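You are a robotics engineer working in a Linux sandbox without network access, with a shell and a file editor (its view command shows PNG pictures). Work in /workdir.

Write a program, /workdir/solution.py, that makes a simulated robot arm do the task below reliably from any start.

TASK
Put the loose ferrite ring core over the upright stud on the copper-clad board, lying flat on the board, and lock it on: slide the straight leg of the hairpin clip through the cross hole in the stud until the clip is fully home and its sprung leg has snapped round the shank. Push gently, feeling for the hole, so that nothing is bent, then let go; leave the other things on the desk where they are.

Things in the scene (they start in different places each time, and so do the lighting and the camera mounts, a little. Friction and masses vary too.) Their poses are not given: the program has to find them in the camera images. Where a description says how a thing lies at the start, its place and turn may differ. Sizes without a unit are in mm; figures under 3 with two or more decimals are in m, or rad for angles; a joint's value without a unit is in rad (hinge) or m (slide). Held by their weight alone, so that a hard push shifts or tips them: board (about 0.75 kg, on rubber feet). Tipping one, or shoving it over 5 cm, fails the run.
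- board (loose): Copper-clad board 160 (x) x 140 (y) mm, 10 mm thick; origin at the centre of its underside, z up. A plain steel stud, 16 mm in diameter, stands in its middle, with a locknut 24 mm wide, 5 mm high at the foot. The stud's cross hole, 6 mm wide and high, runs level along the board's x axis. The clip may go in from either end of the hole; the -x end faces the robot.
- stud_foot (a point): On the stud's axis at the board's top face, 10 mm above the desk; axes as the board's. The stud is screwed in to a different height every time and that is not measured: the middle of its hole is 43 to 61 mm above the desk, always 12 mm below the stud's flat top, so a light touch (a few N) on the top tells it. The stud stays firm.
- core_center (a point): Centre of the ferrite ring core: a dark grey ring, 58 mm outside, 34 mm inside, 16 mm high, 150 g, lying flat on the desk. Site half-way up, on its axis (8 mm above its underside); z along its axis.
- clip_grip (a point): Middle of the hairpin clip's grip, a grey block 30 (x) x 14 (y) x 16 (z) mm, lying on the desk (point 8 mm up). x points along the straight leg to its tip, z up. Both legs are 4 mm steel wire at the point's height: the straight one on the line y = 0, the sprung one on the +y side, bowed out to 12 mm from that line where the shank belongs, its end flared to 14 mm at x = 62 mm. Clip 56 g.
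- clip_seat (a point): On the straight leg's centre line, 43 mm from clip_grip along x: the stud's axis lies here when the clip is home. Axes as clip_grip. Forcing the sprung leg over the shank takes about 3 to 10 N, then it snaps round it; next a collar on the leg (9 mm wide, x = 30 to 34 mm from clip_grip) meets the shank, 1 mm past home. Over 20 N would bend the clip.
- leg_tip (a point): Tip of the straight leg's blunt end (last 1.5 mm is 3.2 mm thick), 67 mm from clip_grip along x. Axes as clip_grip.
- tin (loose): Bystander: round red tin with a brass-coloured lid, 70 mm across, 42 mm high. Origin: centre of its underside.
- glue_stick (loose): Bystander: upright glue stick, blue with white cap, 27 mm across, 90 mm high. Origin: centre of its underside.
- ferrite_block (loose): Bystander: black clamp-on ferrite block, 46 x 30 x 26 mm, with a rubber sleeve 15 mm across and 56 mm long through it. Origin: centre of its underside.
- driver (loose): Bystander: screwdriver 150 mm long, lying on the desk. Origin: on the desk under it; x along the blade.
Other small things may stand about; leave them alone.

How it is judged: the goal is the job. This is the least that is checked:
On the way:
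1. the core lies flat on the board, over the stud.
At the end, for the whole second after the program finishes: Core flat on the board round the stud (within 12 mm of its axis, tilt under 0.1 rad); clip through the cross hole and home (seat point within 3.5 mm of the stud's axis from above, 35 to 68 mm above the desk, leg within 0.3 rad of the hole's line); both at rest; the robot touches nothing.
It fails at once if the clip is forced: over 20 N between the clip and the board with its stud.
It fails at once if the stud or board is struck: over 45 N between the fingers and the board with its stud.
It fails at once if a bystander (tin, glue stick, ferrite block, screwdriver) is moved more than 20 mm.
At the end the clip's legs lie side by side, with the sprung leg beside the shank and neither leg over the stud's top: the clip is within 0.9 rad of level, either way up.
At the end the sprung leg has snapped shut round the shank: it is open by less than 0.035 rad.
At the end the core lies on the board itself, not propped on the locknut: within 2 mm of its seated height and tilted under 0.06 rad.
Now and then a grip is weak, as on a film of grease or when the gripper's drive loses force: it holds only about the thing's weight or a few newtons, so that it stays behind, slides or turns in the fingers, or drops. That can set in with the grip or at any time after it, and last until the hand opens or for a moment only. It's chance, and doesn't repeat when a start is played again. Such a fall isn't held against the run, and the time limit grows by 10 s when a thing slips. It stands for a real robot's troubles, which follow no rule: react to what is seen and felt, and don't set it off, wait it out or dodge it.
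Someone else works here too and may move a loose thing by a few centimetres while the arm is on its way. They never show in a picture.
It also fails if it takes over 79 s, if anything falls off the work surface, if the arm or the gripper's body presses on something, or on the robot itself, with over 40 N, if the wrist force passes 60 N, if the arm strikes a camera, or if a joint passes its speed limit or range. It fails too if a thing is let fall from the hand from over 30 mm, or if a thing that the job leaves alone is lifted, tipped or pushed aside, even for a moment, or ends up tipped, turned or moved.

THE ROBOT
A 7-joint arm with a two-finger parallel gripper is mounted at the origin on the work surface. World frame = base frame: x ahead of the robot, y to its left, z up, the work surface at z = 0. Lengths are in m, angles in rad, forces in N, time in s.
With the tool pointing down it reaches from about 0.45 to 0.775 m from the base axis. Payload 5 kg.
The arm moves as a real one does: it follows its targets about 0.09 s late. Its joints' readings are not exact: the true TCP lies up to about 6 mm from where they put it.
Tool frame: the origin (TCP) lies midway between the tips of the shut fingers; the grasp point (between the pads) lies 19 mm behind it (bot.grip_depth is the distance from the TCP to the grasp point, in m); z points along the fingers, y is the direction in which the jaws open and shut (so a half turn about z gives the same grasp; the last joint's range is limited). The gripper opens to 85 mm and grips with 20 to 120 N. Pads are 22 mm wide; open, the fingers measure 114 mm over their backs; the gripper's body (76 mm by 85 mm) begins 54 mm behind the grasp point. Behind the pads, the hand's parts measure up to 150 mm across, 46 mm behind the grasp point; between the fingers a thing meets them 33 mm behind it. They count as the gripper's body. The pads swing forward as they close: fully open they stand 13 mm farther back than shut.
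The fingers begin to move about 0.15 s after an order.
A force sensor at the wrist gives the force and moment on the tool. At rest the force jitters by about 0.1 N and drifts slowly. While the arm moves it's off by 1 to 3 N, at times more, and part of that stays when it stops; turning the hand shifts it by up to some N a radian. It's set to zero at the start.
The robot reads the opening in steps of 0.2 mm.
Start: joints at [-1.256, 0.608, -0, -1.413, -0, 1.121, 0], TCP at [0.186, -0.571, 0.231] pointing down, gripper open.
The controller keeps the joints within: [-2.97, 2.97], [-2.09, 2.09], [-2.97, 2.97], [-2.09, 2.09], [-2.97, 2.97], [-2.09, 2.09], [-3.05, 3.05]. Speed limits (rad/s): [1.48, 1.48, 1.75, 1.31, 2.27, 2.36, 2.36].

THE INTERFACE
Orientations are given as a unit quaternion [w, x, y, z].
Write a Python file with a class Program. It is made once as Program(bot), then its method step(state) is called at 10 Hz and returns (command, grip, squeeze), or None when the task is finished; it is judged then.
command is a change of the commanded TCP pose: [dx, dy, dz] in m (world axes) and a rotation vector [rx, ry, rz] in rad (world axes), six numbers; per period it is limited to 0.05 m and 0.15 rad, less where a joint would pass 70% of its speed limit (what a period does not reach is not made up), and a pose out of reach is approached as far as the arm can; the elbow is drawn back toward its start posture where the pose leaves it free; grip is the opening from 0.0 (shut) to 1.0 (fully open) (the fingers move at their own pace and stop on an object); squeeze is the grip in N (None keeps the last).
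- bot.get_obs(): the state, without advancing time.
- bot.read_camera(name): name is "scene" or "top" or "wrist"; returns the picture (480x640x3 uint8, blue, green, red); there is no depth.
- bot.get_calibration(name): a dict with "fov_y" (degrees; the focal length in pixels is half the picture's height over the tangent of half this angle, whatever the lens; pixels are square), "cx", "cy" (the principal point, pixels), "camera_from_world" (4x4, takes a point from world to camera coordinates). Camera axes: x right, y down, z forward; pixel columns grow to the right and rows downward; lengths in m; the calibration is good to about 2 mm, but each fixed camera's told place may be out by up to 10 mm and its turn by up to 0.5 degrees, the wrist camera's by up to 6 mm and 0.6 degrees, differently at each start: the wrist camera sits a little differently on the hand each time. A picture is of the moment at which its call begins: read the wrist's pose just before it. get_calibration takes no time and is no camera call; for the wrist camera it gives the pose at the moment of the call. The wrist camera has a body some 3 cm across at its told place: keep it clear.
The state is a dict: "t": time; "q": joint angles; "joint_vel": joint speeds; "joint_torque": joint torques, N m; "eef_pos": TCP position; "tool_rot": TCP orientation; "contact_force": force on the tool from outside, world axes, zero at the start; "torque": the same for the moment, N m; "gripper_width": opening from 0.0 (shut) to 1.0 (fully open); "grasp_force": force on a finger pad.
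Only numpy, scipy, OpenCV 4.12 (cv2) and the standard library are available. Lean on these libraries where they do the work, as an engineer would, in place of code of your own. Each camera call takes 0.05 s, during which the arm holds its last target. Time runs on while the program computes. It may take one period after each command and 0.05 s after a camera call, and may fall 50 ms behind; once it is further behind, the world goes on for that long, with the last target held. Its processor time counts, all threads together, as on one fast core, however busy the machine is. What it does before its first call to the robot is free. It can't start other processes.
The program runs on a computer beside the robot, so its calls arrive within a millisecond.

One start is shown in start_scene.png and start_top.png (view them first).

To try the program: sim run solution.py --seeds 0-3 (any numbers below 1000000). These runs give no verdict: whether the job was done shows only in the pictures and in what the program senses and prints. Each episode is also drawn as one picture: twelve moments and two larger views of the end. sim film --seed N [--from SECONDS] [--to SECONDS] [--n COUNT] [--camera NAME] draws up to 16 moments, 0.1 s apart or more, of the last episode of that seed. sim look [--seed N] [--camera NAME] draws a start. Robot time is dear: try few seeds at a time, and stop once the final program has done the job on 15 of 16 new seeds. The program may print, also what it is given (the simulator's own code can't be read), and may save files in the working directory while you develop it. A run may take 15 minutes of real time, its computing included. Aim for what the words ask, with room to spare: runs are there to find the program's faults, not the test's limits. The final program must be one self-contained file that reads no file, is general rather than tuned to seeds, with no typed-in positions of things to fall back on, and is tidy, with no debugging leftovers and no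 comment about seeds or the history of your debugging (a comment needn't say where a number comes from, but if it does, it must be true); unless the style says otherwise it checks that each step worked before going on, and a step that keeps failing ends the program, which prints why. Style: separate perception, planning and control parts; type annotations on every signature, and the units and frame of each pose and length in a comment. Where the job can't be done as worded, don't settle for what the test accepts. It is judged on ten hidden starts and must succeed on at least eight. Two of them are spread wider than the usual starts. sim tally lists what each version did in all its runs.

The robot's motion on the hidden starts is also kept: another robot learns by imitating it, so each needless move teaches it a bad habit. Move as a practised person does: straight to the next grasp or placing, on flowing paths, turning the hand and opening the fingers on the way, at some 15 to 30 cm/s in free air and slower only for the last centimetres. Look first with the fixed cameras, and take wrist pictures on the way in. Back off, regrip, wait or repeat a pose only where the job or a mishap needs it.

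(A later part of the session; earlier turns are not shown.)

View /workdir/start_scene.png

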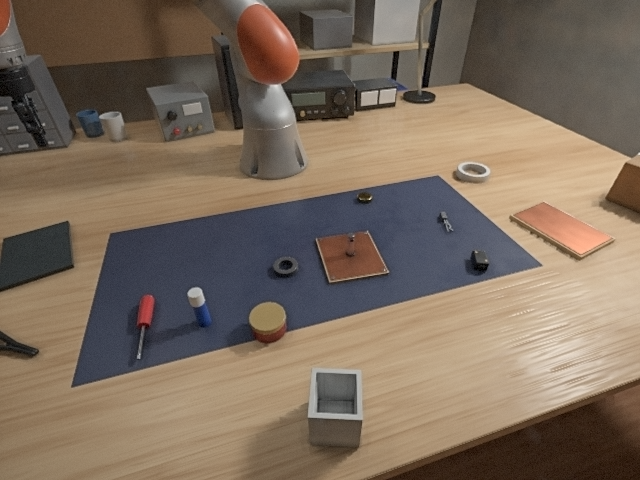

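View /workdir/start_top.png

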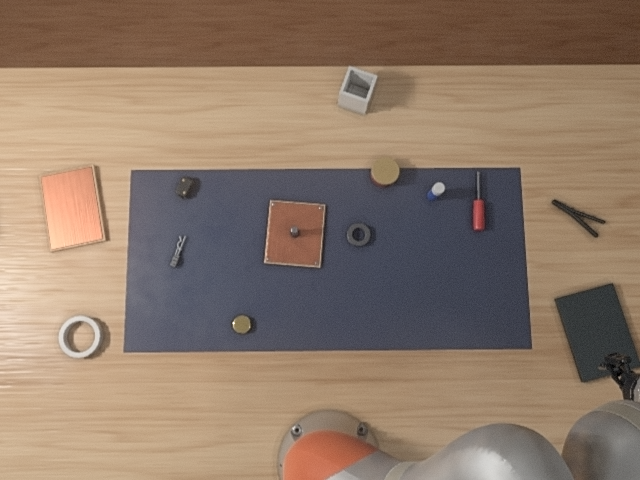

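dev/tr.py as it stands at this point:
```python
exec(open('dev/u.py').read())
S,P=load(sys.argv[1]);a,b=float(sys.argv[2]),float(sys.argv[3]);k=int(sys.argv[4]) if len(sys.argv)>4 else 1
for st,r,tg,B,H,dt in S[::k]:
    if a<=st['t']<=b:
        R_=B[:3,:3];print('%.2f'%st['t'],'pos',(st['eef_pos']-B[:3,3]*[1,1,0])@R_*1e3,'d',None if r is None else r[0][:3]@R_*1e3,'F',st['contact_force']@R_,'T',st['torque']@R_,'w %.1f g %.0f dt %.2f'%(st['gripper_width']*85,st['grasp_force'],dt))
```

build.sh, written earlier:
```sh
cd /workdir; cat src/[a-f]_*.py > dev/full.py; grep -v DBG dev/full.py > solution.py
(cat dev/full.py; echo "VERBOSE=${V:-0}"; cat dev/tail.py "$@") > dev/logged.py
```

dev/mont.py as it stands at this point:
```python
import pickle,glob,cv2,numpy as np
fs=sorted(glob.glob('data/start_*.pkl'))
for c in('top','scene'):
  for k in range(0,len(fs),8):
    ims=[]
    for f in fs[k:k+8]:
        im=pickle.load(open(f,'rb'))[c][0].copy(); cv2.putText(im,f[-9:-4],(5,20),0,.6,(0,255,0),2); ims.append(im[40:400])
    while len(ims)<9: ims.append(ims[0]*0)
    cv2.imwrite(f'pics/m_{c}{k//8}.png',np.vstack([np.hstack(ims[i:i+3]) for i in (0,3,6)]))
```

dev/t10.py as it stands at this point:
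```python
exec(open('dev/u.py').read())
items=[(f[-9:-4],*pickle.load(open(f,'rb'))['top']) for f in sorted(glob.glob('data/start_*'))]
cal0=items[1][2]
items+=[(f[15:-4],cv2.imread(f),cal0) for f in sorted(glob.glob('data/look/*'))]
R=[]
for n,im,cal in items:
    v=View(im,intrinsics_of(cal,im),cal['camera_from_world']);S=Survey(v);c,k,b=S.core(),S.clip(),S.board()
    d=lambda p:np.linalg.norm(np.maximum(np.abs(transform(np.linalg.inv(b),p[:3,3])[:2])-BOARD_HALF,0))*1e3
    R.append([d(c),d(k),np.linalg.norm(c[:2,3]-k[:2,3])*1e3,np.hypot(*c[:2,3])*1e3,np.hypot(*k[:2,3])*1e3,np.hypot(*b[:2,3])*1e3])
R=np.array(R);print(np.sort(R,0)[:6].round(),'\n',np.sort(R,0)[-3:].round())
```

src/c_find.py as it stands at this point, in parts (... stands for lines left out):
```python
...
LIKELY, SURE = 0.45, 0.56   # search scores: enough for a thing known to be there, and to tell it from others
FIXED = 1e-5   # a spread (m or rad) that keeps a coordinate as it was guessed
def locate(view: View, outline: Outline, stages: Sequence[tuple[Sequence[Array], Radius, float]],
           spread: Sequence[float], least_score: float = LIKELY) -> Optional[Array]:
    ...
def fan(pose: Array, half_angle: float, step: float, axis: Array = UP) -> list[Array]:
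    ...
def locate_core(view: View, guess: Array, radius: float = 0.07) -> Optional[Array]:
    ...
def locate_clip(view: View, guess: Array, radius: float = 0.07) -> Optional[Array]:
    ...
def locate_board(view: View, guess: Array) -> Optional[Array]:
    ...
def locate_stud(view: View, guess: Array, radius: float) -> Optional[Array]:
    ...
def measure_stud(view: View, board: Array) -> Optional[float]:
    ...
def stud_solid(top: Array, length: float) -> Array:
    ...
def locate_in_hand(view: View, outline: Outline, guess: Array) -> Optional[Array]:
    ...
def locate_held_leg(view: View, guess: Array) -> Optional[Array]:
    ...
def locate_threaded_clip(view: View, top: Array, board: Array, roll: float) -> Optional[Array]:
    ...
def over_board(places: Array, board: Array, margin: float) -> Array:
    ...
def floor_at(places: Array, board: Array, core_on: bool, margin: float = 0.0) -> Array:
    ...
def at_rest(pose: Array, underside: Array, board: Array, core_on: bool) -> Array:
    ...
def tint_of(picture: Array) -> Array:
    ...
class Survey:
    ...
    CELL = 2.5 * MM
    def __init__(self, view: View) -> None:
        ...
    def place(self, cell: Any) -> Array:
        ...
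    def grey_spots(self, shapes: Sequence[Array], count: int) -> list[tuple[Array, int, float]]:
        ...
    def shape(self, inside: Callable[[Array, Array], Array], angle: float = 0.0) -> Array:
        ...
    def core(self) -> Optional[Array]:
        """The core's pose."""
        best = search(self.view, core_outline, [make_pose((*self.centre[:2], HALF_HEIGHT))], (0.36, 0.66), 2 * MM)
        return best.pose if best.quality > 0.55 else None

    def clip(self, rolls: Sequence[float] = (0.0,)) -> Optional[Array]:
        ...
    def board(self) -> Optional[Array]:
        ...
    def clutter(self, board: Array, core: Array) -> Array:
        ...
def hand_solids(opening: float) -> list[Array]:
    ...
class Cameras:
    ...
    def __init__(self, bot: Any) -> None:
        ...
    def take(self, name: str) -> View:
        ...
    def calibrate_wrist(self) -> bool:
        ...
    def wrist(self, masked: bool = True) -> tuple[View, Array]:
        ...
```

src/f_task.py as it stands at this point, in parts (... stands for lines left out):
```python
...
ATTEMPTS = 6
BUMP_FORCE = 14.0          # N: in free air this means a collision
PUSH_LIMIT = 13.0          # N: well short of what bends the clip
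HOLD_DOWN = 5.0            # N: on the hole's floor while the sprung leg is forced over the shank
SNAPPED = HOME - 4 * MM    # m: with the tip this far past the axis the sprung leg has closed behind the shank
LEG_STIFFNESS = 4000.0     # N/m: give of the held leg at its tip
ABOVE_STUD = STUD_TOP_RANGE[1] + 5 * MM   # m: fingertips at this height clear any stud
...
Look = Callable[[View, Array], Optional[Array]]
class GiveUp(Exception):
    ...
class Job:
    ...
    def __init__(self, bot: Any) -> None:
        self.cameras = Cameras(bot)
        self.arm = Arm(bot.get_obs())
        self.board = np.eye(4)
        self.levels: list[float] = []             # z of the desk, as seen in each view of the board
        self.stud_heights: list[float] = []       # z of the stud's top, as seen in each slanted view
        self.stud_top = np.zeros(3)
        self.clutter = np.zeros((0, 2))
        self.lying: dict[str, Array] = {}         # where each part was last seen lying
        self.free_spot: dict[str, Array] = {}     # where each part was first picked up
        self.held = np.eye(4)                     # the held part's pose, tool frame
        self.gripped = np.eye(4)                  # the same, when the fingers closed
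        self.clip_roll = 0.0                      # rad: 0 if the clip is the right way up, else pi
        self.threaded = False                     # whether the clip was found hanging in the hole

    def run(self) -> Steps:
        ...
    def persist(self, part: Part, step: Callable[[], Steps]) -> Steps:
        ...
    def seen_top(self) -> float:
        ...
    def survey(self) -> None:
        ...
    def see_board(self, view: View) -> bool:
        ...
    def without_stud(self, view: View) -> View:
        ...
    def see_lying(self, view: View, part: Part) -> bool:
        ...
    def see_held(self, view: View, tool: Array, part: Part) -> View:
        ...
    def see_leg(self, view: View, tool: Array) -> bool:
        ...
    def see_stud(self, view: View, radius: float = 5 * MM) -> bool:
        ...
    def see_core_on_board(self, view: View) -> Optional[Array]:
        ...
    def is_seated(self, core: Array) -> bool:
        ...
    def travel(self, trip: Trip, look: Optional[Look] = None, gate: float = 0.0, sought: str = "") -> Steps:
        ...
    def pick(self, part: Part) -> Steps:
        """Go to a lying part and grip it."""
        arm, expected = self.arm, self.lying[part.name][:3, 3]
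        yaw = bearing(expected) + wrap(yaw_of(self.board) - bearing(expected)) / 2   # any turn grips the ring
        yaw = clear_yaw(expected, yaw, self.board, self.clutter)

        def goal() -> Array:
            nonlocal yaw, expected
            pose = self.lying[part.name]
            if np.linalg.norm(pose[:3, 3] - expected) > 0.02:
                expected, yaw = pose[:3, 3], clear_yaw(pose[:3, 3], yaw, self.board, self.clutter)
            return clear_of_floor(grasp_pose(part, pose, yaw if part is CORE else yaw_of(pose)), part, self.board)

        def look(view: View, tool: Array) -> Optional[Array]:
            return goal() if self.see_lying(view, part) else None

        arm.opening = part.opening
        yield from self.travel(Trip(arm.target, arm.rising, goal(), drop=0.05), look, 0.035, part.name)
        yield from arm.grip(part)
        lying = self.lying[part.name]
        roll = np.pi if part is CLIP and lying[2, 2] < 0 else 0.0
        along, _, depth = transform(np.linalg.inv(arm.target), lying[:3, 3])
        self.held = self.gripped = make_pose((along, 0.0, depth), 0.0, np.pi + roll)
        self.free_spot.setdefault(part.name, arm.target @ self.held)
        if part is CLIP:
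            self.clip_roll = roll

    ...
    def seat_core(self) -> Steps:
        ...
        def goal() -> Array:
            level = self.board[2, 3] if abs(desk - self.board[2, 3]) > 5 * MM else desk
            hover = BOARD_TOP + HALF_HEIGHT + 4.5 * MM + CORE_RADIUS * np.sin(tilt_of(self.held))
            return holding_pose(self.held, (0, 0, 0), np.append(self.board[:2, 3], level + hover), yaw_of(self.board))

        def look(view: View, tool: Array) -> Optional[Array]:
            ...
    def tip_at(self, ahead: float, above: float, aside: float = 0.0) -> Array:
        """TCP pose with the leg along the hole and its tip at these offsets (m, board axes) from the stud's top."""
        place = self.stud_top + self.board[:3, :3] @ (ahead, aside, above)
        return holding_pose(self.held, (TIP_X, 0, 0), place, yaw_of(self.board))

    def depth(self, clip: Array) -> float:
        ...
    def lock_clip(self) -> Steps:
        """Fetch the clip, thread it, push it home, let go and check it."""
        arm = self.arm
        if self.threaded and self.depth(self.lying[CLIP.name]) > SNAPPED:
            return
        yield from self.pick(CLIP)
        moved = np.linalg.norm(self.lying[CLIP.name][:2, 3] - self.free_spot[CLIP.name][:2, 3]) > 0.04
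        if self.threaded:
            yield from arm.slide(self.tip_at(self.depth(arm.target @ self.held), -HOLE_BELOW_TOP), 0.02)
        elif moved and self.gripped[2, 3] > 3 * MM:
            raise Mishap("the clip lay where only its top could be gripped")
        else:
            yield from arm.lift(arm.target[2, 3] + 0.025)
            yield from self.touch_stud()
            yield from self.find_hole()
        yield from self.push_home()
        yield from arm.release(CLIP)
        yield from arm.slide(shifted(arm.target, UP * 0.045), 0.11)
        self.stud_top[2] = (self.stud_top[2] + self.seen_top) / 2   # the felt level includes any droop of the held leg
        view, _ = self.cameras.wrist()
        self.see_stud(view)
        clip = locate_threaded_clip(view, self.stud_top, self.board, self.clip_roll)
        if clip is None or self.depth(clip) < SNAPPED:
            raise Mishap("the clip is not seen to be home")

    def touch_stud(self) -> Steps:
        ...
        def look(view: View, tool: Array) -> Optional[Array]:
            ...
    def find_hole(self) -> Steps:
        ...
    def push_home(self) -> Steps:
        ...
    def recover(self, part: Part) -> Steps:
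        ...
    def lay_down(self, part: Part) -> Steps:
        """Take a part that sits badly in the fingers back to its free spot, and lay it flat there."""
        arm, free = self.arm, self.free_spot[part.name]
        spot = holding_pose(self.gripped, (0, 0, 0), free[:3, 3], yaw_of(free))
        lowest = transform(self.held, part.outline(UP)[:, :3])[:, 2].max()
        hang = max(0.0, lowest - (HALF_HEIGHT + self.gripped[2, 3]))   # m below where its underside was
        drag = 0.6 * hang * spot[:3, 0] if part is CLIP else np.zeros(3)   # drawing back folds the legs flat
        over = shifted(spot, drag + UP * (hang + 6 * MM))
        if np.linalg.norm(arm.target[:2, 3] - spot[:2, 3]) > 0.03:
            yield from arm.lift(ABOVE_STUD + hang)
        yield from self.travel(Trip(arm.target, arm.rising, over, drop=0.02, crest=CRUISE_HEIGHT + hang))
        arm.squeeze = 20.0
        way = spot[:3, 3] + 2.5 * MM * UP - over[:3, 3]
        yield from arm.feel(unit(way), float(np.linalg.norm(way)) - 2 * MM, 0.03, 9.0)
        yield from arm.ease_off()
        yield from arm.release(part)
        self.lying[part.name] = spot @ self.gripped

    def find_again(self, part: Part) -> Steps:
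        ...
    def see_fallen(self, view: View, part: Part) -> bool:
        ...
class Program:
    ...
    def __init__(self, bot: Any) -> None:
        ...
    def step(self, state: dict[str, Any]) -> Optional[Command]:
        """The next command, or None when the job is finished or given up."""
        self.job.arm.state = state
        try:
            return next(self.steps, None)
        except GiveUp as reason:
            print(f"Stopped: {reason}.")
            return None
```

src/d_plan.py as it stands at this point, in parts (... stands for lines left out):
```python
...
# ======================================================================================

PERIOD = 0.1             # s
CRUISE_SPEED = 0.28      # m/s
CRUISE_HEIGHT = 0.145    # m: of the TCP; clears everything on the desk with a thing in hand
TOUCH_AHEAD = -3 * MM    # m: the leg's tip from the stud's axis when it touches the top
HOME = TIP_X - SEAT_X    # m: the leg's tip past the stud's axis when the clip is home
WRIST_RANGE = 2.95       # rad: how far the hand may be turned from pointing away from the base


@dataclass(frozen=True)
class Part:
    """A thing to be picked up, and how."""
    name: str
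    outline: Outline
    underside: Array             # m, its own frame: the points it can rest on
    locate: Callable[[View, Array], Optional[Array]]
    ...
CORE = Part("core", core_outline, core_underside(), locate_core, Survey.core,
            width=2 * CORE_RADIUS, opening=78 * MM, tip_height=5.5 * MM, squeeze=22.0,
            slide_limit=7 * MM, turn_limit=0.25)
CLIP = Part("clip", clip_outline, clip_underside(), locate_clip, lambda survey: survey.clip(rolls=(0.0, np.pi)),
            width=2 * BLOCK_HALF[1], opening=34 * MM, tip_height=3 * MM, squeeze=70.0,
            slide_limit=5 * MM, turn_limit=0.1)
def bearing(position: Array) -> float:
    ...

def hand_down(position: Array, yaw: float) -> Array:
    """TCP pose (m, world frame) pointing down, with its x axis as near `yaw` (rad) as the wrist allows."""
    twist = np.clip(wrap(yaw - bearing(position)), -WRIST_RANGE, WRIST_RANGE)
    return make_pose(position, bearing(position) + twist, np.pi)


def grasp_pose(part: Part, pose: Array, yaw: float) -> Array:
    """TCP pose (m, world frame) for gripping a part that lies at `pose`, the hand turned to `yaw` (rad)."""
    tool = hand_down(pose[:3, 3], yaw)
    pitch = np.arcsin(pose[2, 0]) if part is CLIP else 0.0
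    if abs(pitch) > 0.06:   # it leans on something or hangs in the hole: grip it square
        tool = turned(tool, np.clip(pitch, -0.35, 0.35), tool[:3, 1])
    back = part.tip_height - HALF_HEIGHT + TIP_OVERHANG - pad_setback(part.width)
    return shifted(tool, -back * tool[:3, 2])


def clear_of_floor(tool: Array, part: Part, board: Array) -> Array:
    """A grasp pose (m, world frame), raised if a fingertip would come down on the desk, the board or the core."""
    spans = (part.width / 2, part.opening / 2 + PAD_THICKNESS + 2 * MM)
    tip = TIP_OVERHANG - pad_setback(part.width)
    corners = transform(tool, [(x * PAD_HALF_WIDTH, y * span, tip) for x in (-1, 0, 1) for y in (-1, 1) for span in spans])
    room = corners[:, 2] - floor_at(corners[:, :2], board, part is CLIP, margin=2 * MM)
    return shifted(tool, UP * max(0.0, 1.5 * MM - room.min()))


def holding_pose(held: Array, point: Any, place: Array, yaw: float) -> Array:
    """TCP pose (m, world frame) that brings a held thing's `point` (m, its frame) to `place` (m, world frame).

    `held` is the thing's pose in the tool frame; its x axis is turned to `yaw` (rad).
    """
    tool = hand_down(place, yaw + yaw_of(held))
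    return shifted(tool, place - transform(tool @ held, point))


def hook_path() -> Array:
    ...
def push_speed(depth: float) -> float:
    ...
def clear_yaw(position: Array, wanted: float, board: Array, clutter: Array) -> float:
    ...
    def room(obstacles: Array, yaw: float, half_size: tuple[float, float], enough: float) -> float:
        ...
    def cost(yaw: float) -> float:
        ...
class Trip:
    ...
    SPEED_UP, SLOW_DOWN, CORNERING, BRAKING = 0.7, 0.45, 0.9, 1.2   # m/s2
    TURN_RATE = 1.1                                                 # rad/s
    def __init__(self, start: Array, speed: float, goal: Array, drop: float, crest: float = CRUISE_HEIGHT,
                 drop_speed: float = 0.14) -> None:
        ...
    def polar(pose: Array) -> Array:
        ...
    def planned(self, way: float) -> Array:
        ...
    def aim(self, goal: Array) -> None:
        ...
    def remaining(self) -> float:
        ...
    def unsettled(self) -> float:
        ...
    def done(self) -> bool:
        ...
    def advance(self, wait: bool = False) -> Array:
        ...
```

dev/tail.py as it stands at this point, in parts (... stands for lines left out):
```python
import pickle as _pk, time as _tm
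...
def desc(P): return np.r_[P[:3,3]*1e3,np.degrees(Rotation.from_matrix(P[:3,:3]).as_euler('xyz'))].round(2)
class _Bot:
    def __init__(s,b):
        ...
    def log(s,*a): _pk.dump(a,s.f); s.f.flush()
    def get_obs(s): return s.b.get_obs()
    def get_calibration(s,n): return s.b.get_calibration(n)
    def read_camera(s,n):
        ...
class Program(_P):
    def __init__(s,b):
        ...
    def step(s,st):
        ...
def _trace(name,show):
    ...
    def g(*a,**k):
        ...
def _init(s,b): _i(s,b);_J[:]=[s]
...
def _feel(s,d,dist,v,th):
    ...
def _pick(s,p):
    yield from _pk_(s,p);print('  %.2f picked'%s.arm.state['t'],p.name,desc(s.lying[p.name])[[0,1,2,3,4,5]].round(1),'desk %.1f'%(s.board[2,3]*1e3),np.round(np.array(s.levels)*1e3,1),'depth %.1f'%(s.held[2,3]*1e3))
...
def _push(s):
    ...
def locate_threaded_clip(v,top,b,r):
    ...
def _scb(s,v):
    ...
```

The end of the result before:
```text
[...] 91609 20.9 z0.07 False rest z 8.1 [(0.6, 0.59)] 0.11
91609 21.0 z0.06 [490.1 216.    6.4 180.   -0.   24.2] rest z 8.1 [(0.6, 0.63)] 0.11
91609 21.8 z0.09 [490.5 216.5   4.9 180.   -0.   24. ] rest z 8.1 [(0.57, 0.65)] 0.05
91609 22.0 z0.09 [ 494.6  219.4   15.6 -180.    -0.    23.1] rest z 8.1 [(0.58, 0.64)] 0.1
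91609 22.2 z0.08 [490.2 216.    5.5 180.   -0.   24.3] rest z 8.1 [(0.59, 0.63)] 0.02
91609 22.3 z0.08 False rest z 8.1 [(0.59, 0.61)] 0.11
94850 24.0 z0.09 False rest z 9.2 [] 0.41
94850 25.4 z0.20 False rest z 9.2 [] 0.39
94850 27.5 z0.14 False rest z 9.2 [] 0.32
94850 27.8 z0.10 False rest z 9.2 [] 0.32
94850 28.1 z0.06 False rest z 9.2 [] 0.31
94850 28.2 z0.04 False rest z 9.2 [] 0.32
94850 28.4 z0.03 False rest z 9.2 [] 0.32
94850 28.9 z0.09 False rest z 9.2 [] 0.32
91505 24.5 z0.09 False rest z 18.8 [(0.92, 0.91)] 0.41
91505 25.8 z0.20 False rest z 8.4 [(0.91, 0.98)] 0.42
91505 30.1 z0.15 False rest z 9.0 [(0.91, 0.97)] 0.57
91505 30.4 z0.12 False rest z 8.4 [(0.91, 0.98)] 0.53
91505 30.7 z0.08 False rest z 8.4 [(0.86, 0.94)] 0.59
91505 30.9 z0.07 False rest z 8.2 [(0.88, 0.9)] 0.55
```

```bash
cd /workdir && cat > dev/t14.py <<'E'
exec(open('dev/u.py').read())
for i,t,p in ((47557,2.4,(477.6,-109.6,6)),(18205,3.7,(374.5,196.6,6)),(1380,2.1,(574.4,-235,8))):
    S,P=load(i);T=np.array([s[0]['t'] for s in S]);X=np.array([s[0]['eef_pos'] for s in S])*1e3
    f=lambda t:np.array([np.interp(t,T,X[:,k]) for k in range(3)])-p
    print(i,f(t),np.linalg.norm(f(t)),[(round(q[1]['t'],2),f(q[1]['t']).round().tolist()) for q in P if 1<q[1]['t']<t+2])
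E
python3 dev/t14.py; python3 dev/tr.py 33876 12.6 14.0 | cut -c1-140
```

```text
47557 [ -21.71 -117.66  143.69] 186.97860265190553 [(2.46, [-19.0, -105.0, 140.0]), (2.81, [-3.0, -27.0, 108.0]), (3.06, [-0.0, -3.0, 75.0])]
18205 [ 96.21 -96.47 136.88] 193.12853952780645 [(3.79, [87.0, -76.0, 132.0]), (4.14, [53.0, -13.0, 109.0]), (4.49, [15.0, 7.0, 64.0])]
1380 [ -93.6  -157.81  165.6 ] 247.16050130943884 [(2.55, [-25.0, -68.0, 141.0]), (2.9, [-2.0, -20.0, 115.0]), (3.25, [2.0, 2.0, 68.0])]
12.68 pos [ -13.43 -362.92   30.18] d [-0.   -0.   -8.34] F [-0.49  0.45 -0.05] T [ 0.01 -0.03  0.01] w 34.1 g 0 dt 0.00
12.78 pos [ -13.52 -362.9    18.72] d [-0.   -0.   -3.47] F [-0.73  0.46 -0.44] T [-0.   -0.01  0.01] w 34.1 g 0 dt 0.00
12.88 pos [ -13.58 -362.89   11.57] d [0. 0. 0.] F [-0.52  0.26  0.16] T [ 0.01 -0.05  0.04] w 34.1 g 0 dt 0.00
12.98 pos [ -13.59 -362.88    8.76] d [0. 0. 0.] F [-0.14  0.5  -0.25] T [ 0.01 -0.03  0.03] w 34.1 g 0 dt 0.00
13.08 pos [ -13.5  -362.91    8.46] d [0. 0. 0.] F [-0.41 -0.06 -0.1 ] T [ 0.   -0.03  0.01] w 28.2 g 0 dt 0.00
13.18 pos [ -13.47 -362.92    8.46] d [0. 0. 0.] F [-1.29  0.61 10.54] T [-0.28  0.03  0.05] w 13.5 g 13 dt 0.00
13.28 pos [ -13.41 -362.94    8.65] d [0. 0. 6.] F [-2.77  0.39 12.61] T [0.08 0.53 0.02] w 11.8 g 69 dt 0.00
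13.38 pos [ -13.57 -362.89   10.4 ] d [ 0.  0. 12.] F [-0.23  0.21 -1.58] T [ 0.   -0.01  0.03] w 11.8 g 68 dt 0.00
13.48 pos [ -13.62 -362.9    17.74] d [ 0.  0. 18.] F [-0.52 -0.44 -1.6 ] T [ 0.02 -0.01  0.01] w 11.8 g 68 dt 0.00
13.58 pos [ -13.57 -362.86   31.12] d [ 0.09  0.38 21.84] F [ 0.68  0.17 -1.77] T [ 0.01  0.02 -0.01] w 11.8 g 68 dt 0.05
13.73 pos [ -13.52 -362.75   51.04] d [ 0.93  4.01 23.35] F [-0.51 -0.79 -2.8 ] T [0.03 0.02 0.02] w 11.8 g 68 dt 0.00
13.83 pos [ -13.06 -361.33   71.86] d [ 2.26 10.48 16.94] F [-0.1  -0.81 -0.64] T [-0.04 -0.01  0.02] w 11.8 g 68 dt 0.00
13.93 pos [ -11.55 -355.68   93.02] d [ 3.55 19.34 12.81] F [-0.66 -0.13  1.19] T [-0.08 -0.    0.03] w 11.8 g 68 dt 0.00
```

```bash
cd /workdir && cat > dev/t15.py <<'E'
exec(open('dev/u.py').read())
for f in sorted(glob.glob('data/start_*')):
    D=pickle.load(open(f,'rb'));R=[]
    for n in ('top','scene'):
        im,cal=D[n];S=Survey(View(im,intrinsics_of(cal,im),cal['camera_from_world']));R.append([S.core(),S.clip(),S.board()])
    print(f[-9:-4],[None if b is None else (int(np.linalg.norm(a[:2,3]-b[:2,3])*1e3),int(np.degrees(wrap(yaw_of(a)-yaw_of(b))))) for a,b in zip(*R)])
E
python3 dev/t15.py; sim --help; sim run --help
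```

View /workdir/start_top.png

```text
01380 [(12, 0), (14, 0), (11, 0)]
02062 [None, (22, 0), (26, 0)]
02958 [None, (6, -5), (5, 0)]
17646 [None, (2, 5), (3, 0)]
18104 [None, (12, 3), (11, 0)]
18205 [None, (15, 0), (14, 0)]
20446 [None, (10, 0), (12, 0)]
23205 [None, (9, 0), (0, 0)]
28308 [None, (456, 60), (16, 0)]
33876 [None, (11, 0), (16, 0)]
38521 [None, (11, 0), (7, 0)]
41505 [None, None, (7, 0)]
44850 [None, (6, 0), (7, 0)]
47557 [None, None, (15, 0)]
61609 [None, (5, 0), (8, 0)]
68183 [None, (337, -125), (10, 0)]
usage: sim [-h] {run,look,film,tally} ...

positional arguments:
  {run,look,film,tally}

options:
  -h, --help            show this help message and exit
usage: sim run [-h] [--seeds SEEDS] [--film] program

positional arguments:
  program

options:
  -h, --help     show this help message and exit
  --seeds SEEDS
  --film
```

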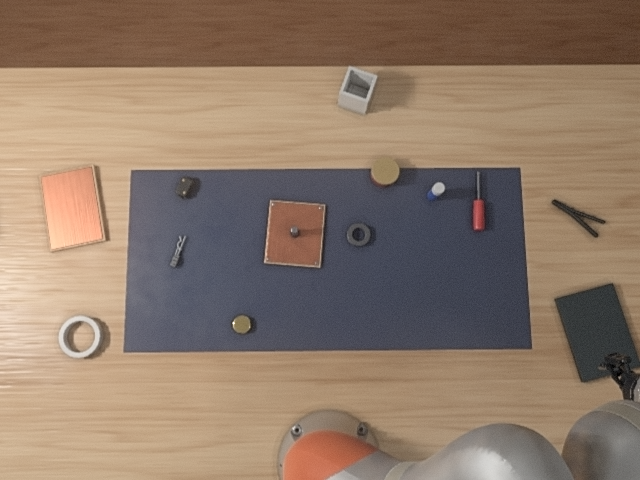

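```bash
cd /workdir && cat > dev/t16.py <<'E'
exec(open('dev/u.py').read())
items=[(f[-9:-4],*pickle.load(open(f,'rb'))['top']) for f in sorted(glob.glob('data/start_*'))]
cal0=items[1][2]
items+=[(f[15:-4],cv2.imread(f),cal0) for f in sorted(glob.glob('data/look/*'))]
_s=search;Q=[]
def search(*a): r=_s(*a);Q.append(r.quality);return r
def run(im,cal):
    S=Survey(View(im,intrinsics_of(cal,im),cal['camera_from_world']));Q.clear();c=S.core();q=Q[0];return [c,S.clip(),S.board()],q
base=[run(im,cal) for n,im,cal in items];print('core scores',np.sort([b[1] for b in base])[:8],np.sort([im[170:350,130:520].mean() for n,im,c in items])[[0,1,5,38,-2,-1]])
for g in ((.65,)*3,(1.35,)*3,(.9,1,1.1),(1.1,1,.9)):
    bad=[];qs=[]
    for (n,im,cal),(B,_) in zip(items,base):
        R,q=run(np.clip(im*np.array(g),0,255).astype('u1'),cal);qs.append(q)
        for name,a,b in zip(('core','clip','board'),B,R):
            if b is None or np.linalg.norm(a[:2,3]-b[:2,3])>.012 or abs(wrap(yaw_of(a)-yaw_of(b)))>.3: bad.append((n,name,b is None))
    print(g,np.sort(qs)[:3],len(bad),bad[:12])
E
python3 dev/t16.py
```

```text
core scores [0.69 0.69 0.7  0.7  0.7  0.71 0.71 0.72] [82.49 82.87 83.84 87.97 92.19 92.38]
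(0.65, 0.65, 0.65) [0.57 0.58 0.59] 2 [('01380', 'clip', False), ('49', 'clip', True)]
(1.35, 1.35, 1.35) [0.75 0.75 0.75] 0 []
(0.9, 1, 1.1) [0.7 0.7 0.7] 11 [('18205', 'clip', True), ('20446', 'board', True), ('14', 'board', True), ('15', 'clip', True), ('30', 'clip', False), ('35', 'clip', True), ('42', 'clip', False), ('47', 'clip', False), ('54', 'clip', True), ('57', 'clip', True), ('9', 'clip', False)]
(1.1, 1, 0.9) [0.69 0.69 0.69] 76 [('01380', 'clip', True), ('02062', 'clip', True), ('02958', 'clip', False), ('17646', 'clip', False), ('18104', 'clip', False), ('18205', 'clip', True), ('20446', 'clip', False), ('23205', 'clip', False), ('28308', 'clip', False), ('33876', 'clip', False), ('38521', 'clip', False), ('41505', 'clip', True)]
```

```bash
cd /workdir && cat > dev/t17.py <<'E'
exec(open('dev/u.py').read())
items=[(f[-9:-4],*pickle.load(open(f,'rb'))['top']) for f in sorted(glob.glob('data/start_*'))]
cal0=items[1][2]
items+=[(f[15:-4],cv2.imread(f),cal0) for f in sorted(glob.glob('data/look/*'))]
R=[]
for n,im,cal in items:
    v=View(im,intrinsics_of(cal,im),cal['camera_from_world']);S=Survey(v);k=S.clip();c=S.core();T=tint_of(im)
    x,y=np.rint(v.project(transform(k,(0,0,.008)))).astype(int);a,b=np.rint(v.project(transform(c,(.023,0,.008)))).astype(int)
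    R.append([np.median(T[180:340,140:510]),np.median(T[80:160,140:510]),np.median(T[y-1:y+2,x-1:x+2]),np.median(T[b-1:b+2,a-1:a+2]),np.median(im[y-1:y+2,x-1:x+2])])
R=np.array(R);np.set_printoptions(precision=3);print(R.mean(0),R.std(0),R.min(0),R.max(0),np.corrcoef(R.T),sep='\n')
E
python3 dev/t17.py
```

```text
[  0.107  -0.173   0.009   0.017 107.75 ]
[ 0.01   0.009  0.006  0.007 10.201]
[ 0.083 -0.195 -0.006  0.    88.   ]
[  0.129  -0.154   0.023   0.034 130.   ]
[[ 1.     0.227  0.418  0.5    0.096]
 [ 0.227  1.     0.583  0.352 -0.1  ]
 [ 0.418  0.583  1.     0.537  0.184]
 [ 0.5    0.352  0.537  1.     0.037]
 [ 0.096 -0.1    0.184  0.037  1.   ]]
```

```bash
cd /workdir && sim film --seed 13 --from 26.8 --to 28.7 --n 12 --camera wrist
```

```text
picture: /workdir/pics/part_3_13.png
```

View /workdir/pics/part_3_13.png

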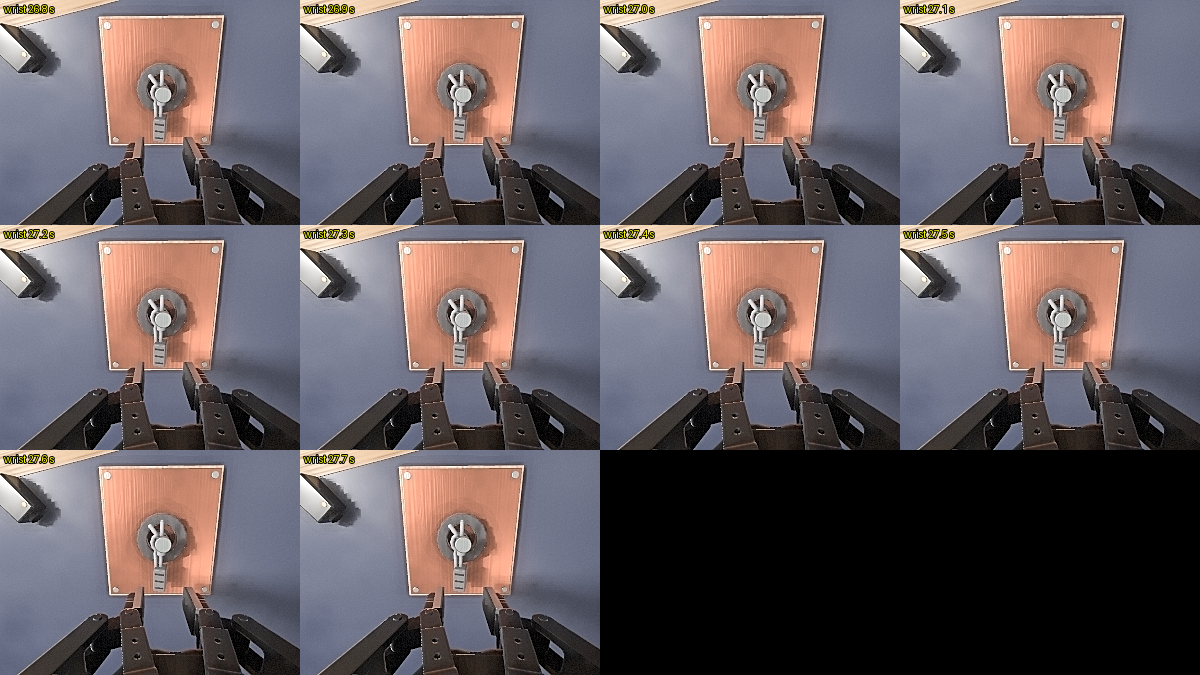

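```bash
cd /workdir && cat > dev/t18.py <<'E'
exec(open('dev/u.py').read())
def opening(v,p,mask=None):
    """6-DoF fit on the rigid part, then the sprung leg's hinge angle"""
    p=fit(v,rigid_clip_outline,p,[2*MM,2*MM,2*MM,.1,.1,.03],(3,2,1.5,1.5)).pose
    ax,r=clip_wires(True);n=len(clip_wires(False)[0]);ax,r=ax[n:],r[n:];best=[]
    for a in np.arange(-.06,.12,.004):
        H=make_pose((.015,.0058,0),a)@make_pose((-.015,-.0058,0));A=np.c_[transform(H,ax[:,:3]),ax[:,3:]@H[:3,:3].T]
        def ol(eye):
            s=np.zeros_like(A);s[:,:3]=r[:,None]*unit(np.cross(A[:,3:],A[:,:3]-eye));return np.vstack([A+s,A-s])
        P,T=v.edges(ol,p);k=v.sees(P);px=v.project(P[k]);nm=unit(v.project(P[k]+1e-4*T[k])-px)[:,::-1]*(1,-1)
        o,f=nearest_edges(v,px,nm,3);best.append((np.minimum(np.abs(o),1.5).mean(),a))
    return p,min(best)
for i in sys.argv[1:]:
    S,V=views(i);B=S[-1][3];out=[]
    for o,v,tool in V:
        if .3<o['gripper_width']<.5 and tool[2,3]<.09 and np.linalg.norm(tool[:2,3]-B[:2,3])>.1:
            p=locate_clip(v,make_pose((*tool[:2,3],.008),yaw_of(tool)))
            if p is not None: out.append('lying %.3f'%opening(v,p)[1][1])
    last=[x for x in V if x[0]['t']>S[-1][0]['t']-.01];ref=None
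    for o,v,tool in last:
        z=float(sys.argv[0]*0 or 0) if 0 else tool[2,3]-.045+.0135
        top=locate_stud(v,np.r_[B[:2,3],z],.006);p=locate_threaded_clip(v,top,B,0.) if ref is None else ref
        if p is None: out.append('none');continue
        ref=p;w=v.without([stud_solid(top,.010)]);p,(res,a)=opening(w,p)
        out.append('| t%.2f open %.3f roll %.1f pitch %.1f seat %s'%(o['t']-S[-1][0]['t'],a,desc(p)[3],desc(p)[4],((transform(p,(SEAT_X,0,0))-top)@B[:3,:3]*1e3).round(1)[:2]))
    print(i,*out)
E
python3 dev/t18.py 38521 47557 18205 20446 33876 1380 23205 2958 44850 61609 2>&1 | cut -c1-220
```

```text
38521 lying 0.004 lying 0.012 lying 0.016 | t0.00 open -0.008 roll -19.9 pitch -9.1 seat [-0.3  1.1] | t0.10 open -0.008 roll -19.4 pitch -9.5 seat [-0.5  1. ]
47557 lying 0.012 lying -0.008 lying 0.008 lying 0.012 lying 0.024 | t0.00 open -0.004 roll -17.8 pitch -11.5 seat [0.  1.2] | t0.10 open -0.008 roll -17.3 pitch -11.1 seat [-0.7  0.9]
18205 | t0.00 open -0.020 roll -1.4 pitch -7.4 seat [-1.5  2.1] | t0.10 open -0.024 roll -1.4 pitch -8.9 seat [-2.   1.7]
20446 lying 0.004 | t0.00 open -0.016 roll -18.5 pitch -8.0 seat [-1.3  1. ] | t0.10 open -0.020 roll -19.0 pitch -6.2 seat [-2.5  0.6]
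33876 lying 0.004 | t0.00 open -0.032 roll -18.4 pitch -10.2 seat [-2.   1.4] | t0.10 open -0.016 roll -17.1 pitch -9.8 seat [-1.5  1.2]
1380 lying 0.004 | t0.00 open -0.004 roll -13.4 pitch -9.5 seat [-0.3  1.5] | t0.10 open 0.000 roll -13.4 pitch -9.3 seat [-0.7  0.9]
Traceback (most recent call last):
  File "/workdir/dev/t18.py", line 22, in <module>
    top=locate_stud(v,np.r_[B[:2,3],z],.006);p=locate_threaded_clip(v,top,B,0.) if ref is None else ref
                                               ~~~~~~~~~~~~~~~~~~~~^^^^^^^^^^^^
  File "<string>", line 510, in locate_threaded_clip
TypeError: unsupported operand type(s) for -: 'NoneType' and 'float'
```

```bash
cd /workdir && python3 - <<'E'
exec(open('dev/ed.py').read())
sub('src/c_find.py',("(0.36, 0.66), 2 * MM)\n        return best.pose if best.quality > 0.55","(0.36, 0.66), 2 * MM)\n        return best.pose if best.quality > 0.5"))
sub('src/f_task.py',
('''        moved = np.linalg.norm(self.lying[CLIP.name][:2, 3] - self.free_spot[CLIP.name][:2, 3]) > 0.04
''','''        moved = np.linalg.norm(self.lying[CLIP.name][:2, 3] - self.free_spot[CLIP.name][:2, 3]) > 0.04
        if arm.state["grasp_force"] > 0.8 * CLIP.squeeze and arm.width > CLIP.width - MM:   # squeezed pads give 2 mm
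            yield from arm.release(CLIP)
            raise GiveUp("the clip has fallen on its side, and cannot be threaded that way")
'''))
E
cat > dev/burst.py <<'E'
_step0=Program.step
def _bstep(s,st):
    if not hasattr(s,'n'):
        r=_step0(s,st)
        if r is not None: return r
        s.n=0
    s.n+=1;s._b.read_camera('wrist')
    return (np.zeros(6),s.job.arm.opening/.085,None) if s.n<9 else None
Program.step=_bstep
E
cat > dev/f1.py <<'E'
LOOSE=13.905;MISS=.004
OFF={};NOTHOME=[]
FAULTS={17646:[('drop','core',lambda d,z,j:d<.105)],
 68183:[('drop','core',lambda d,z,j:d<.15),('drop','clip',lambda d,z,j:d<.09 and z<j.stud_top[2]+.02)],
 47557:[('drop','clip',lambda d,z,j:d<.085 and z<j.stud_top[2]-.004)]}
E
V=0 sh dev/build.sh dev/fault.py dev/f1.py dev/burst.py; sim run dev/logged.py --seeds 8,14,15
```

```text
seed 8: ran (28.3 s, 0.4 s of it while the program computed)
  peaks (forces smoothed over 0.04 s; joint_speed as a share of its limit): {'wrist_N': 14.91, 'joint_speed': 0.55}; upsets: ['core was moved 16 mm at 2.4 s']
  printed:
    id 47557
      4.10 picked core [ 477.6 -109.6    6.6   -0.     0.    -0. ] desk 0.0 [] depth -3.6
      7.60 feel [-0. -0. -1.] went 3.5 of 6.5 14.7
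      core on board [-0.14 -0.22 18.56] [(0.65, 0.75)] mount [-2.8  -0.94 -1.79]
      11.30 picked clip [361.2 400.1   8.2  -0.    0.    0.7] desk -0.5 [-0.3 -0.6 -1.   1.1] depth -1.1
      15.15 feel [-0. -0. -1.] went 7.9 of 10.5 2.0
      FAULT drop 15.60 0.08 0.065
    16.2 s: the clip slipped out of the fingers
      threaded None []
      18.80 picked clip [438.2  83.1   9.6  -0.   -7.8  18. ] desk -0.5 [-0.3 -0.6 -1.   1.1 -0.  -0.4 -1.3 -0.5 -0.5 -0.7 -0.2 -1.8] depth -1.1
      21.05 feel [-0. -0. -1.] went 4.0 of 10.5 2.0
      22.75 feel [ 0.97  0.24 -0.  ] went 5.9 of 6.0 None
      24.85 push: F min [-4.74  0.04  0.13] max [0.25 2.75 6.9 ] stud moved [ 1.16  1.08 -0.  ] depth 23.6 held [ -2.53   0.03  -1.07 180.     0.     0.07] top 74.9 70.9
      threaded depth 24.3 [(0.63, 0.7)]
    Done: the core is seated and the clip is home.
seed 14: ran (29.04 s, 0.49 s of it while the program computed)
  peaks (forces smoothed over 0.04 s; joint_speed as a share of its limit): {'wrist_N': 16.01, 'joint_speed': 0.36}
  printed:
    id 17646
      6.32 picked core [438.4 387.2   7.7  -0.    0.    0. ] desk 0.0 [] depth -3.6
      FAULT drop 7.92 0.089 0.138
    8.7 s: the core has slid or turned in the fingers
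    8.9 s: the core slipped out of the fingers
      core on board None [] mount [-4.1   2.63 -1.38]
      12.29 picked core [580.4 100.6  18.8  -0.    0.   -0. ] desk 0.1 [-1.1 -0.6  0.2  0.2 -0.3  0.1  0.4] depth -3.6
      15.79 feel [-0. -0. -1.] went 3.4 of 6.5 15.7
      core on board [-0.2   0.93 19.39] [(0.64, 0.89)] mount [-4.1   2.63 -1.38]
      18.79 picked clip [572.6 -97.5  10.3  -0.    0.    6.2] desk 0.2 [-1.1 -0.6  0.2  0.2 -0.3  0.1  0.4 -0.4 -0.6  0.5  0.6  0.9  3.2  1.8] depth -1.1
      21.79 feel [-0. -0. -1.] went 6.4 of 10.5 2.6
      23.49 feel [0.95 0.31 0.  ] went 5.8 of 6.0 None
      25.59 push: F min [-4.77 -0.41 -0.13] max [0.13 2.58 7.16] stud moved [-0.13  0.24 -0.  ] depth 24.6 held [   0.41   -0.06   -1.1  -180.      0.      0.02] top 68.8 67.1
      threaded depth 23.5 [(0.63, 0.75)]
    Done: the core is seated and the clip is home.
seed 15: ran (38.08 s, 0.53 s of it while the program computed)
  peaks (forces smoothed over 0.04 s; joint_speed as a share of its limit): {'wrist_N': 15.02, 'joint_speed': 0.52}
  printed:
    id 68183
      3.52 picked core [ 374.4 -214.1    4.3   -0.     0.    -0. ] desk 0.0 [] depth -3.6
      FAULT drop 5.03 0.13 0.14
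    5.7 s: the core slipped out of the fingers
      core on board None [] mount [-0.42 -4.12 -4.24]
      9.50 picked core [546.5  -4.6   7.4  -0.    0.    0. ] desk 0.4 [ 0.8  2.4  0.8  0.8 -0.9  0.  -2.8 -0.7] depth -3.6
      13.55 feel [-0. -0. -1.] went 3.6 of 6.5 6.6
      core on board [-1.58  1.32 18.94] [(0.65, 0.62)] mount [-0.42 -4.12 -4.24]
      17.35 picked clip [388.5 289.3   6.7  -0.    0.    5.4] desk 0.7 [ 0.8  2.4  0.8  0.8 -0.9  0.  -2.8 -0.7  1.2  0.8  0.7  0.2 -0.4  2.1] depth -0.6
      FAULT drop 19.35 0.07 0.079
    19.9 s: the clip slipped out of the fingers
      threaded None []
      22.63 picked clip [479.4 123.    7.6  -0.   -8.   -8.5] desk 0.7 [ 0.8  2.4  0.8  0.8 -0.9  0.  -2.8 -0.7  1.2  0.8  0.7  0.2 -0.4  2.1  2.5 -1.6  0.7  0.7  0.8  1.2 -2.5 -2.1] depth 6.9
    22.6 s: the clip lay where only its top could be gripped
      24.83 feel [ 0.  0. -1.] went 0.7 of 1.5 None
      27.28 picked clip [392.1 285.9   7.7  -0.   -0.   12.1] desk 0.7 [ 0.8  2.4  0.8  0.8 -0.9  0.  -2.8 -0.7  1.2  0.8  0.7  0.2 -0.4  2.1  2.5 -1.6  0.7  0.7  0.8  1.2 -2.5 -2.1] depth -1.1
      30.73 feel [-0. -0. -1.] went 6.4 of 10.5 3.9
      32.43 feel [ 0.91 -0.41  0.  ] went 5.8 of 6.0 None
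      34.63 push: F min [-4.62  0.18  0.33] max [0.53 2.1  6.91] stud moved [-0.4   0.49 -0.  ] depth 24.7 held [   0.11    0.2    -1.1  -180.      0.     -0.21] top 65.6 63.5
      threaded depth 22.4 [(0.63, 0.73)]
    Done: the core is seated and the clip is home.
seed 8 drawn, picture: /workdir/pics/film_63_8.png
seed 14 drawn, picture: /workdir/pics/film_63_14.png
seed 15 drawn, picture: /workdir/pics/film_63_15.png
3 run
```

```bash
cd /workdir && cat > dev/t19.py <<'E'
exec(open('dev/u.py').read())
for i in sys.argv[1:]:
    S,V=views(i);B=S[-1][3];t0=S[-1][0]['t'];ref=None;print(i)
    for o,v,tool in [x for x in V if x[0]['t']>t0-.25]:
        top=locate_stud(v,np.r_[B[:2,3],V[-1][2][2,3]-.045+.0125],.006)
        if ref is None: ref=locate_threaded_clip(v,top,B,0.)
        p=fit(v.without([stud_solid(top,.010)]),clip_outline,ref,[MM,MM,FIXED,.1,.03,.03],(3,2,1.5,1.5)).pose
        print('  t%.2f z %.1f'%(o['t']-t0,tool[2,3]*1e3),'tip',((transform(p,(TIP_X,0,0))-top)@B[:3,:3]*1e3)[:2],'block top',((transform(p,(0,0,.008))-top)@B[:3,:3]*1e3)[:2],'flare',((transform(p,(.06,.012,0))-top)@B[:3,:3]*1e3)[:2],'roll %.1f'%desc(np.linalg.inv(B)@p)[3])
E
python3 dev/t19.py 47557 17646 68183
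```

```text
47557
  t0.00 z 102.2 tip [25.77  0.27] block top [-41.65   2.64] flare [19.29 12.04] roll -12.7
  t0.10 z 105.7 tip [25.82  0.32] block top [-41.6    2.81] flare [19.36 12.07] roll -13.1
  t0.15 z 106.0 tip [25.73  0.25] block top [-41.7    2.82] flare [19.24 12.  ] roll -13.3
  t0.30 z 106.0 tip [25.89  0.31] block top [-41.53   2.84] flare [19.42 12.06] roll -13.2
  t0.45 z 106.0 tip [25.87  0.31] block top [-41.55   2.84] flare [19.39 12.05] roll -13.3
  t0.60 z 106.0 tip [25.7  0.3] block top [-41.72   2.83] flare [19.23 12.05] roll -13.2
  t0.75 z 106.0 tip [25.81  0.26] block top [-41.62   2.86] flare [19.31 12.01] roll -13.4
  t0.90 z 106.0 tip [25.92  0.25] block top [-41.51   2.86] flare [19.39 11.99] roll -13.4
  t1.05 z 106.0 tip [25.79  0.29] block top [-41.64   2.84] flare [19.29 12.04] roll -13.3
  t1.20 z 106.0 tip [25.91  0.27] block top [-41.52   2.86] flare [19.39 12.02] roll -13.4
  t1.35 z 106.0 tip [25.89  0.27] block top [-41.53   2.86] flare [19.36 12.02] roll -13.3
17646
  t0.00 z 96.1 tip [23.43 -0.89] block top [-43.67   6.15] flare [17.78 11.76] roll -0.3
  t0.10 z 99.6 tip [23.54 -0.72] block top [-43.6   6. ] flare [17.83 11.92] roll 0.7
  t0.15 z 99.9 tip [23.41 -0.75] block top [-43.72   5.98] flare [17.69 11.89] roll 0.4
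  t0.30 z 99.9 tip [23.44 -0.72] block top [-43.7    5.97] flare [17.71 11.92] roll 0.7
  t0.45 z 99.9 tip [23.45 -0.71] block top [-43.69   5.94] flare [17.72 11.92] roll 0.5
  t0.60 z 99.9 tip [23.43 -0.78] block top [-43.71   5.91] flare [17.71 11.85] roll 0.6
  t0.75 z 99.9 tip [23.44 -0.79] block top [-43.7    5.95] flare [17.72 11.85] roll 0.4
  t0.90 z 99.9 tip [23.45 -0.68] block top [-43.69   5.99] flare [17.72 11.96] roll 0.4
  t1.05 z 99.9 tip [23.44 -0.65] block top [-43.7    5.97] flare [17.7  11.99] roll 0.8
  t1.20 z 99.9 tip [23.44 -0.75] block top [-43.71   5.92] flare [17.7  11.89] roll 0.8
  t1.35 z 99.9 tip [23.44 -0.73] block top [-43.71   5.94] flare [17.7 11.9] roll 0.4
68183
  t0.00 z 93.0 tip [22.47  0.52] block top [-44.89   4.27] flare [16.25 12.23] roll -15.6
  t0.10 z 96.5 tip [22.58  0.59] block top [-44.78   4.37] flare [16.35 12.28] roll -15.9
  t0.15 z 96.8 tip [22.65  0.57] block top [-44.72   4.19] flare [16.38 12.3 ] roll -15.2
  t0.30 z 96.9 tip [22.69  0.54] block top [-44.69   4.17] flare [16.38 12.28] roll -15.0
  t0.45 z 96.9 tip [22.68  0.52] block top [-44.7    4.15] flare [16.35 12.26] roll -15.0
  t0.60 z 96.8 tip [22.62  0.49] block top [-44.75   4.14] flare [16.35 12.23] roll -15.1
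  t0.75 z 96.8 tip [22.58  0.48] block top [-44.79   4.13] flare [16.32 12.22] roll -15.0
  t0.90 z 96.9 tip [22.58  0.48] block top [-44.8    4.09] flare [16.3  12.22] roll -14.8
  t1.05 z 96.8 tip [22.58  0.45] block top [-44.79   4.1 ] flare [16.31 12.2 ] roll -14.9
  t1.20 z 96.8 tip [22.6   0.48] block top [-44.77   4.12] flare [16.32 12.22] roll -14.9
  t1.35 z 96.9 tip [22.56  0.49] block top [-44.82   4.1 ] flare [16.27 12.23] roll -14.9
```

```bash
cd /workdir && ls data/look | head -3; cat > dev/t20.py <<'E'
exec(open('dev/u.py').read())
items=[(f[-9:-4],*pickle.load(open(f,'rb'))['top']) for f in sorted(glob.glob('data/start_*'))]
cal0=items[1][2]
items+=[(f[10:-4],cv2.imread(f),cal0) for f in sorted(glob.glob('data/look/*'))]
R=[]
for n,im,cal in items:
    v=View(im,intrinsics_of(cal,im),cal['camera_from_world']);S=Survey(v);c,k,b=S.core(),S.clip(),S.board()
    r=lambda p:np.hypot(*p[:2])*1e3;be=lambda p:np.degrees(wrap(yaw_of(p)-np.arctan2(p[1,3],p[0,3])))
    R.append((round(r(transform(b,(-.081,0,0)))),round(r(c[:,3])),round(r(k[:,3])),round(be(b)),round(be(k)),n))
for j in (0,1,2,3,4): print(sorted(R,key=lambda x:x[j])[:6],sorted(R,key=lambda x:x[j])[-2:])
S,P=load(68183);q=np.array([s[0]['q'] for s in S]);X=np.array([s[0]['eef_pos'] for s in S]);i=q[:,3].argmin();print(q[i],np.hypot(*X[i,:2]),X[i,2])
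E
python3 dev/t20.py
```

```text
look_10.png
look_11.png
look_12.png
[(398, 489, 611, 0, 1, 'look_57'), (401, 532, 542, -22, -31, 'look_10'), (425, 548, 609, -7, -56, 'look_12'), (428, 658, 532, 19, -3, 'look_28'), (437, 422, 654, 12, 1, 'look_29'), (438, 474, 518, 2, 6, 'look_15')] [(579, 464, 489, -18, -8, 'look_30'), (636, 491, 589, -46, -4, 'look_14')]
[(437, 422, 654, 12, 1, 'look_29'), (497, 423, 411, -18, 9, 'look_61'), (476, 428, 514, -3, 1, 'look_23'), (517, 430, 489, -33, -34, '68183'), (444, 434, 441, 2, -22, 'look_13'), (522, 439, 596, -22, -19, '41505')] [(496, 713, 413, -12, -32, 'look_19'), (539, 725, 491, -27, -9, 'look_21')]
[(497, 423, 411, -18, 9, 'look_61'), (496, 713, 413, -12, -32, 'look_19'), (477, 476, 419, -21, -7, 'look_47'), (514, 660, 425, -25, -4, 'look_42'), (444, 434, 441, 2, -22, 'look_13'), (499, 500, 457, -27, -15, 'look_46')] [(477, 603, 670, 1, -23, 'look_53'), (523, 619, 677, 6, -84, 'look_36')]
[(636, 491, 589, -46, -4, 'look_14'), (517, 430, 489, -33, -34, '68183'), (493, 583, 480, -33, -47, 'look_41'), (529, 558, 514, -33, 12, 'look_5'), (534, 519, 458, -31, -29, 'look_6'), (511, 580, 598, -30, -5, '28308')] [(428, 658, 532, 19, -3, 'look_28'), (455, 662, 545, 19, -58, 'look_44')]
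[(514, 593, 645, -7, -87, 'look_49'), (523, 619, 677, 6, -84, 'look_36'), (446, 560, 573, -23, -81, 'look_58'), (576, 634, 650, -27, -74, '01380'), (510, 441, 513, 3, -69, 'look_9'), (460, 669, 594, 17, -60, 'look_31')] [(508, 692, 595, 3, 57, 'look_26'), (525, 475, 527, 2, 58, 'look_39')]
[-0.65  0.59  0.16 -2.04 -0.17  0.53  0.09] 0.43053998114085384 0.06331170454589204
```

```bash
cd /workdir && python3 - <<'E'
exec(open('dev/ed.py').read())
s=open('src/d_plan.py').read()
a=s.index('def grasp_pose');b=s.index('def clear_of_floor')
s=s[:a]+'''def leaning(tool: Array, lean: float) -> Array:
    """A TCP pose (m, world frame) with the hand leant (rad) about the jaw axis, its wrist toward the tool's +x."""
    return turned(tool, -lean, tool[:3, 1])


def lean_needed(stops: Sequence[Array]) -> float:
    """The least lean (rad) that brings upright TCP poses (m, world frame) close to the base within reach."""
    leans = np.linspace(0, 0.3, 31)
    wrists = [stop[:2, 3] + np.outer(WRIST_TO_TCP * np.sin(leans), stop[:2, 0]) for stop in stops]
    return float(leans[np.argmax(np.linalg.norm(wrists, axis=2).min(axis=0).clip(max=NEAREST_WRIST))])


def grasp_pose(part: Part, pose: Array, yaw: float, lean: float) -> Array:
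    """TCP pose (m, world frame) for gripping a part that lies at `pose`, the hand turned and leant (rad)."""
    pitch = np.arcsin(pose[2, 0]) if part is CLIP else 0.0   # if it rests on an edge or hangs in the hole
    tool = leaning(hand_down(pose[:3, 3], yaw), lean - np.clip(pitch, -0.35, 0.35))
    back = part.tip_height - HALF_HEIGHT + TIP_OVERHANG - pad_setback(part.width)
    return shifted(tool, -back * tool[:3, 2])


'''+s[b:]
open('src/d_plan.py','w').write(s)
sub('src/d_plan.py',
('def holding_pose(held: Array, point: Any, place: Array, yaw: float) -> Array:','def holding_pose(held: Array, point: Any, place: Array, yaw: float, lean: float) -> Array:'),
("its x axis is turned to `yaw` (rad).","its x axis is turned to `yaw`, the hand leant by `lean` (rad)."),
('    tool = hand_down(place, yaw + yaw_of(held))','    tool = leaning(hand_down(place, yaw + yaw_of(held)), lean)'),
('''from pointing away from the base
''','''from pointing away from the base
WRIST_TO_TCP = 0.3       # m
NEAREST_WRIST = 0.42     # m from the base axis: just outside where the elbow meets its limit
'''))
sub('src/f_task.py',
('''        self.clip_roll = 0.0  ''','''        self.lean = 0.0                           # rad: of the hand on the held part, for reach near the base
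        self.clip_roll = 0.0  '''),
('''            return clear_of_floor(grasp_pose(part, pose, yaw if part is CORE else yaw_of(pose)), part, self.board)
''','''            heading = yaw if part is CORE else yaw_of(pose)
            farthest_back = self.board @ make_pose((-TIP_X - 16 * MM if part is CLIP else 0.0, 0, 0))
            self.lean = lean_needed([hand_down(pose[:3, 3], heading), farthest_back])
            return clear_of_floor(grasp_pose(part, pose, heading, self.lean), part, self.board)
'''),
('''make_pose((along, 0.0, depth), 0.0, np.pi + roll)''','''turned(make_pose((along, 0.0, depth), 0.0, np.pi + roll), self.lean, JAW_AXIS)'''),
('''            hover = BOARD_TOP + HALF_HEIGHT + 4.5 * MM + CORE_RADIUS * np.sin(tilt_of(self.held))
            return holding_pose(self.held, (0, 0, 0), np.append(self.board[:2, 3], level + hover), yaw_of(self.board))
''','''            droop = CORE_RADIUS * np.sin(tilt_of(np.linalg.inv(self.gripped) @ self.held))
            place = np.append(self.board[:2, 3], level + BOARD_TOP + HALF_HEIGHT + droop + 4.5 * MM)
            return holding_pose(self.held, (0, 0, 0), place, yaw_of(self.board), self.lean)
'''),
('(TIP_X, 0, 0), place, yaw_of(self.board))','(TIP_X, 0, 0), place, yaw_of(self.board), self.lean)'),
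('free[:3, 3], yaw_of(free))','free[:3, 3], yaw_of(free), self.lean)'),
('''        lowest = transform(self.held, part.outline(UP)[:, :3])[:, 2].max()
        hang = max(0.0, lowest - (HALF_HEIGHT + self.gripped[2, 3]))   # m below where its underside was
        drag = 0.6 * hang * spot[:3, 0] if part is CLIP else np.zeros(3)   # drawing back folds the legs flat
''','''        lowest = transform(spot @ self.held, part.outline(UP)[:, :3])[:, 2].min()
        hang = max(0.0, free[2, 3] - HALF_HEIGHT - lowest)   # m below where its underside was
        drag = 0.6 * hang * free[:3, 0] if part is CLIP else np.zeros(3)   # drawing back folds the legs flat
'''),
('''        self.free_spot.setdefault(part.name, arm.target @ self.held)
''','''        self.free_spot.setdefault(part.name, make_pose(lying[:3, 3], yaw_of(arm.target)))
'''),
('        except GiveUp as reason:','        except (GiveUp, Mishap) as reason:'))
sub('dev/tail.py',("'depth %.1f'%(s.held[2,3]*1e3))","'depth %.1f lean %.2f'%(s.held[2,3]*1e3,s.lean))"))
E
V=0 sh dev/build.sh; for s in 108 155; do sim look --seed $s --camera top; done; ls -t pics | head -2
```

```text
picture: /workdir/pics/look_62.png
picture: /workdir/pics/look_63.png
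look_63.png
look_62.png
```

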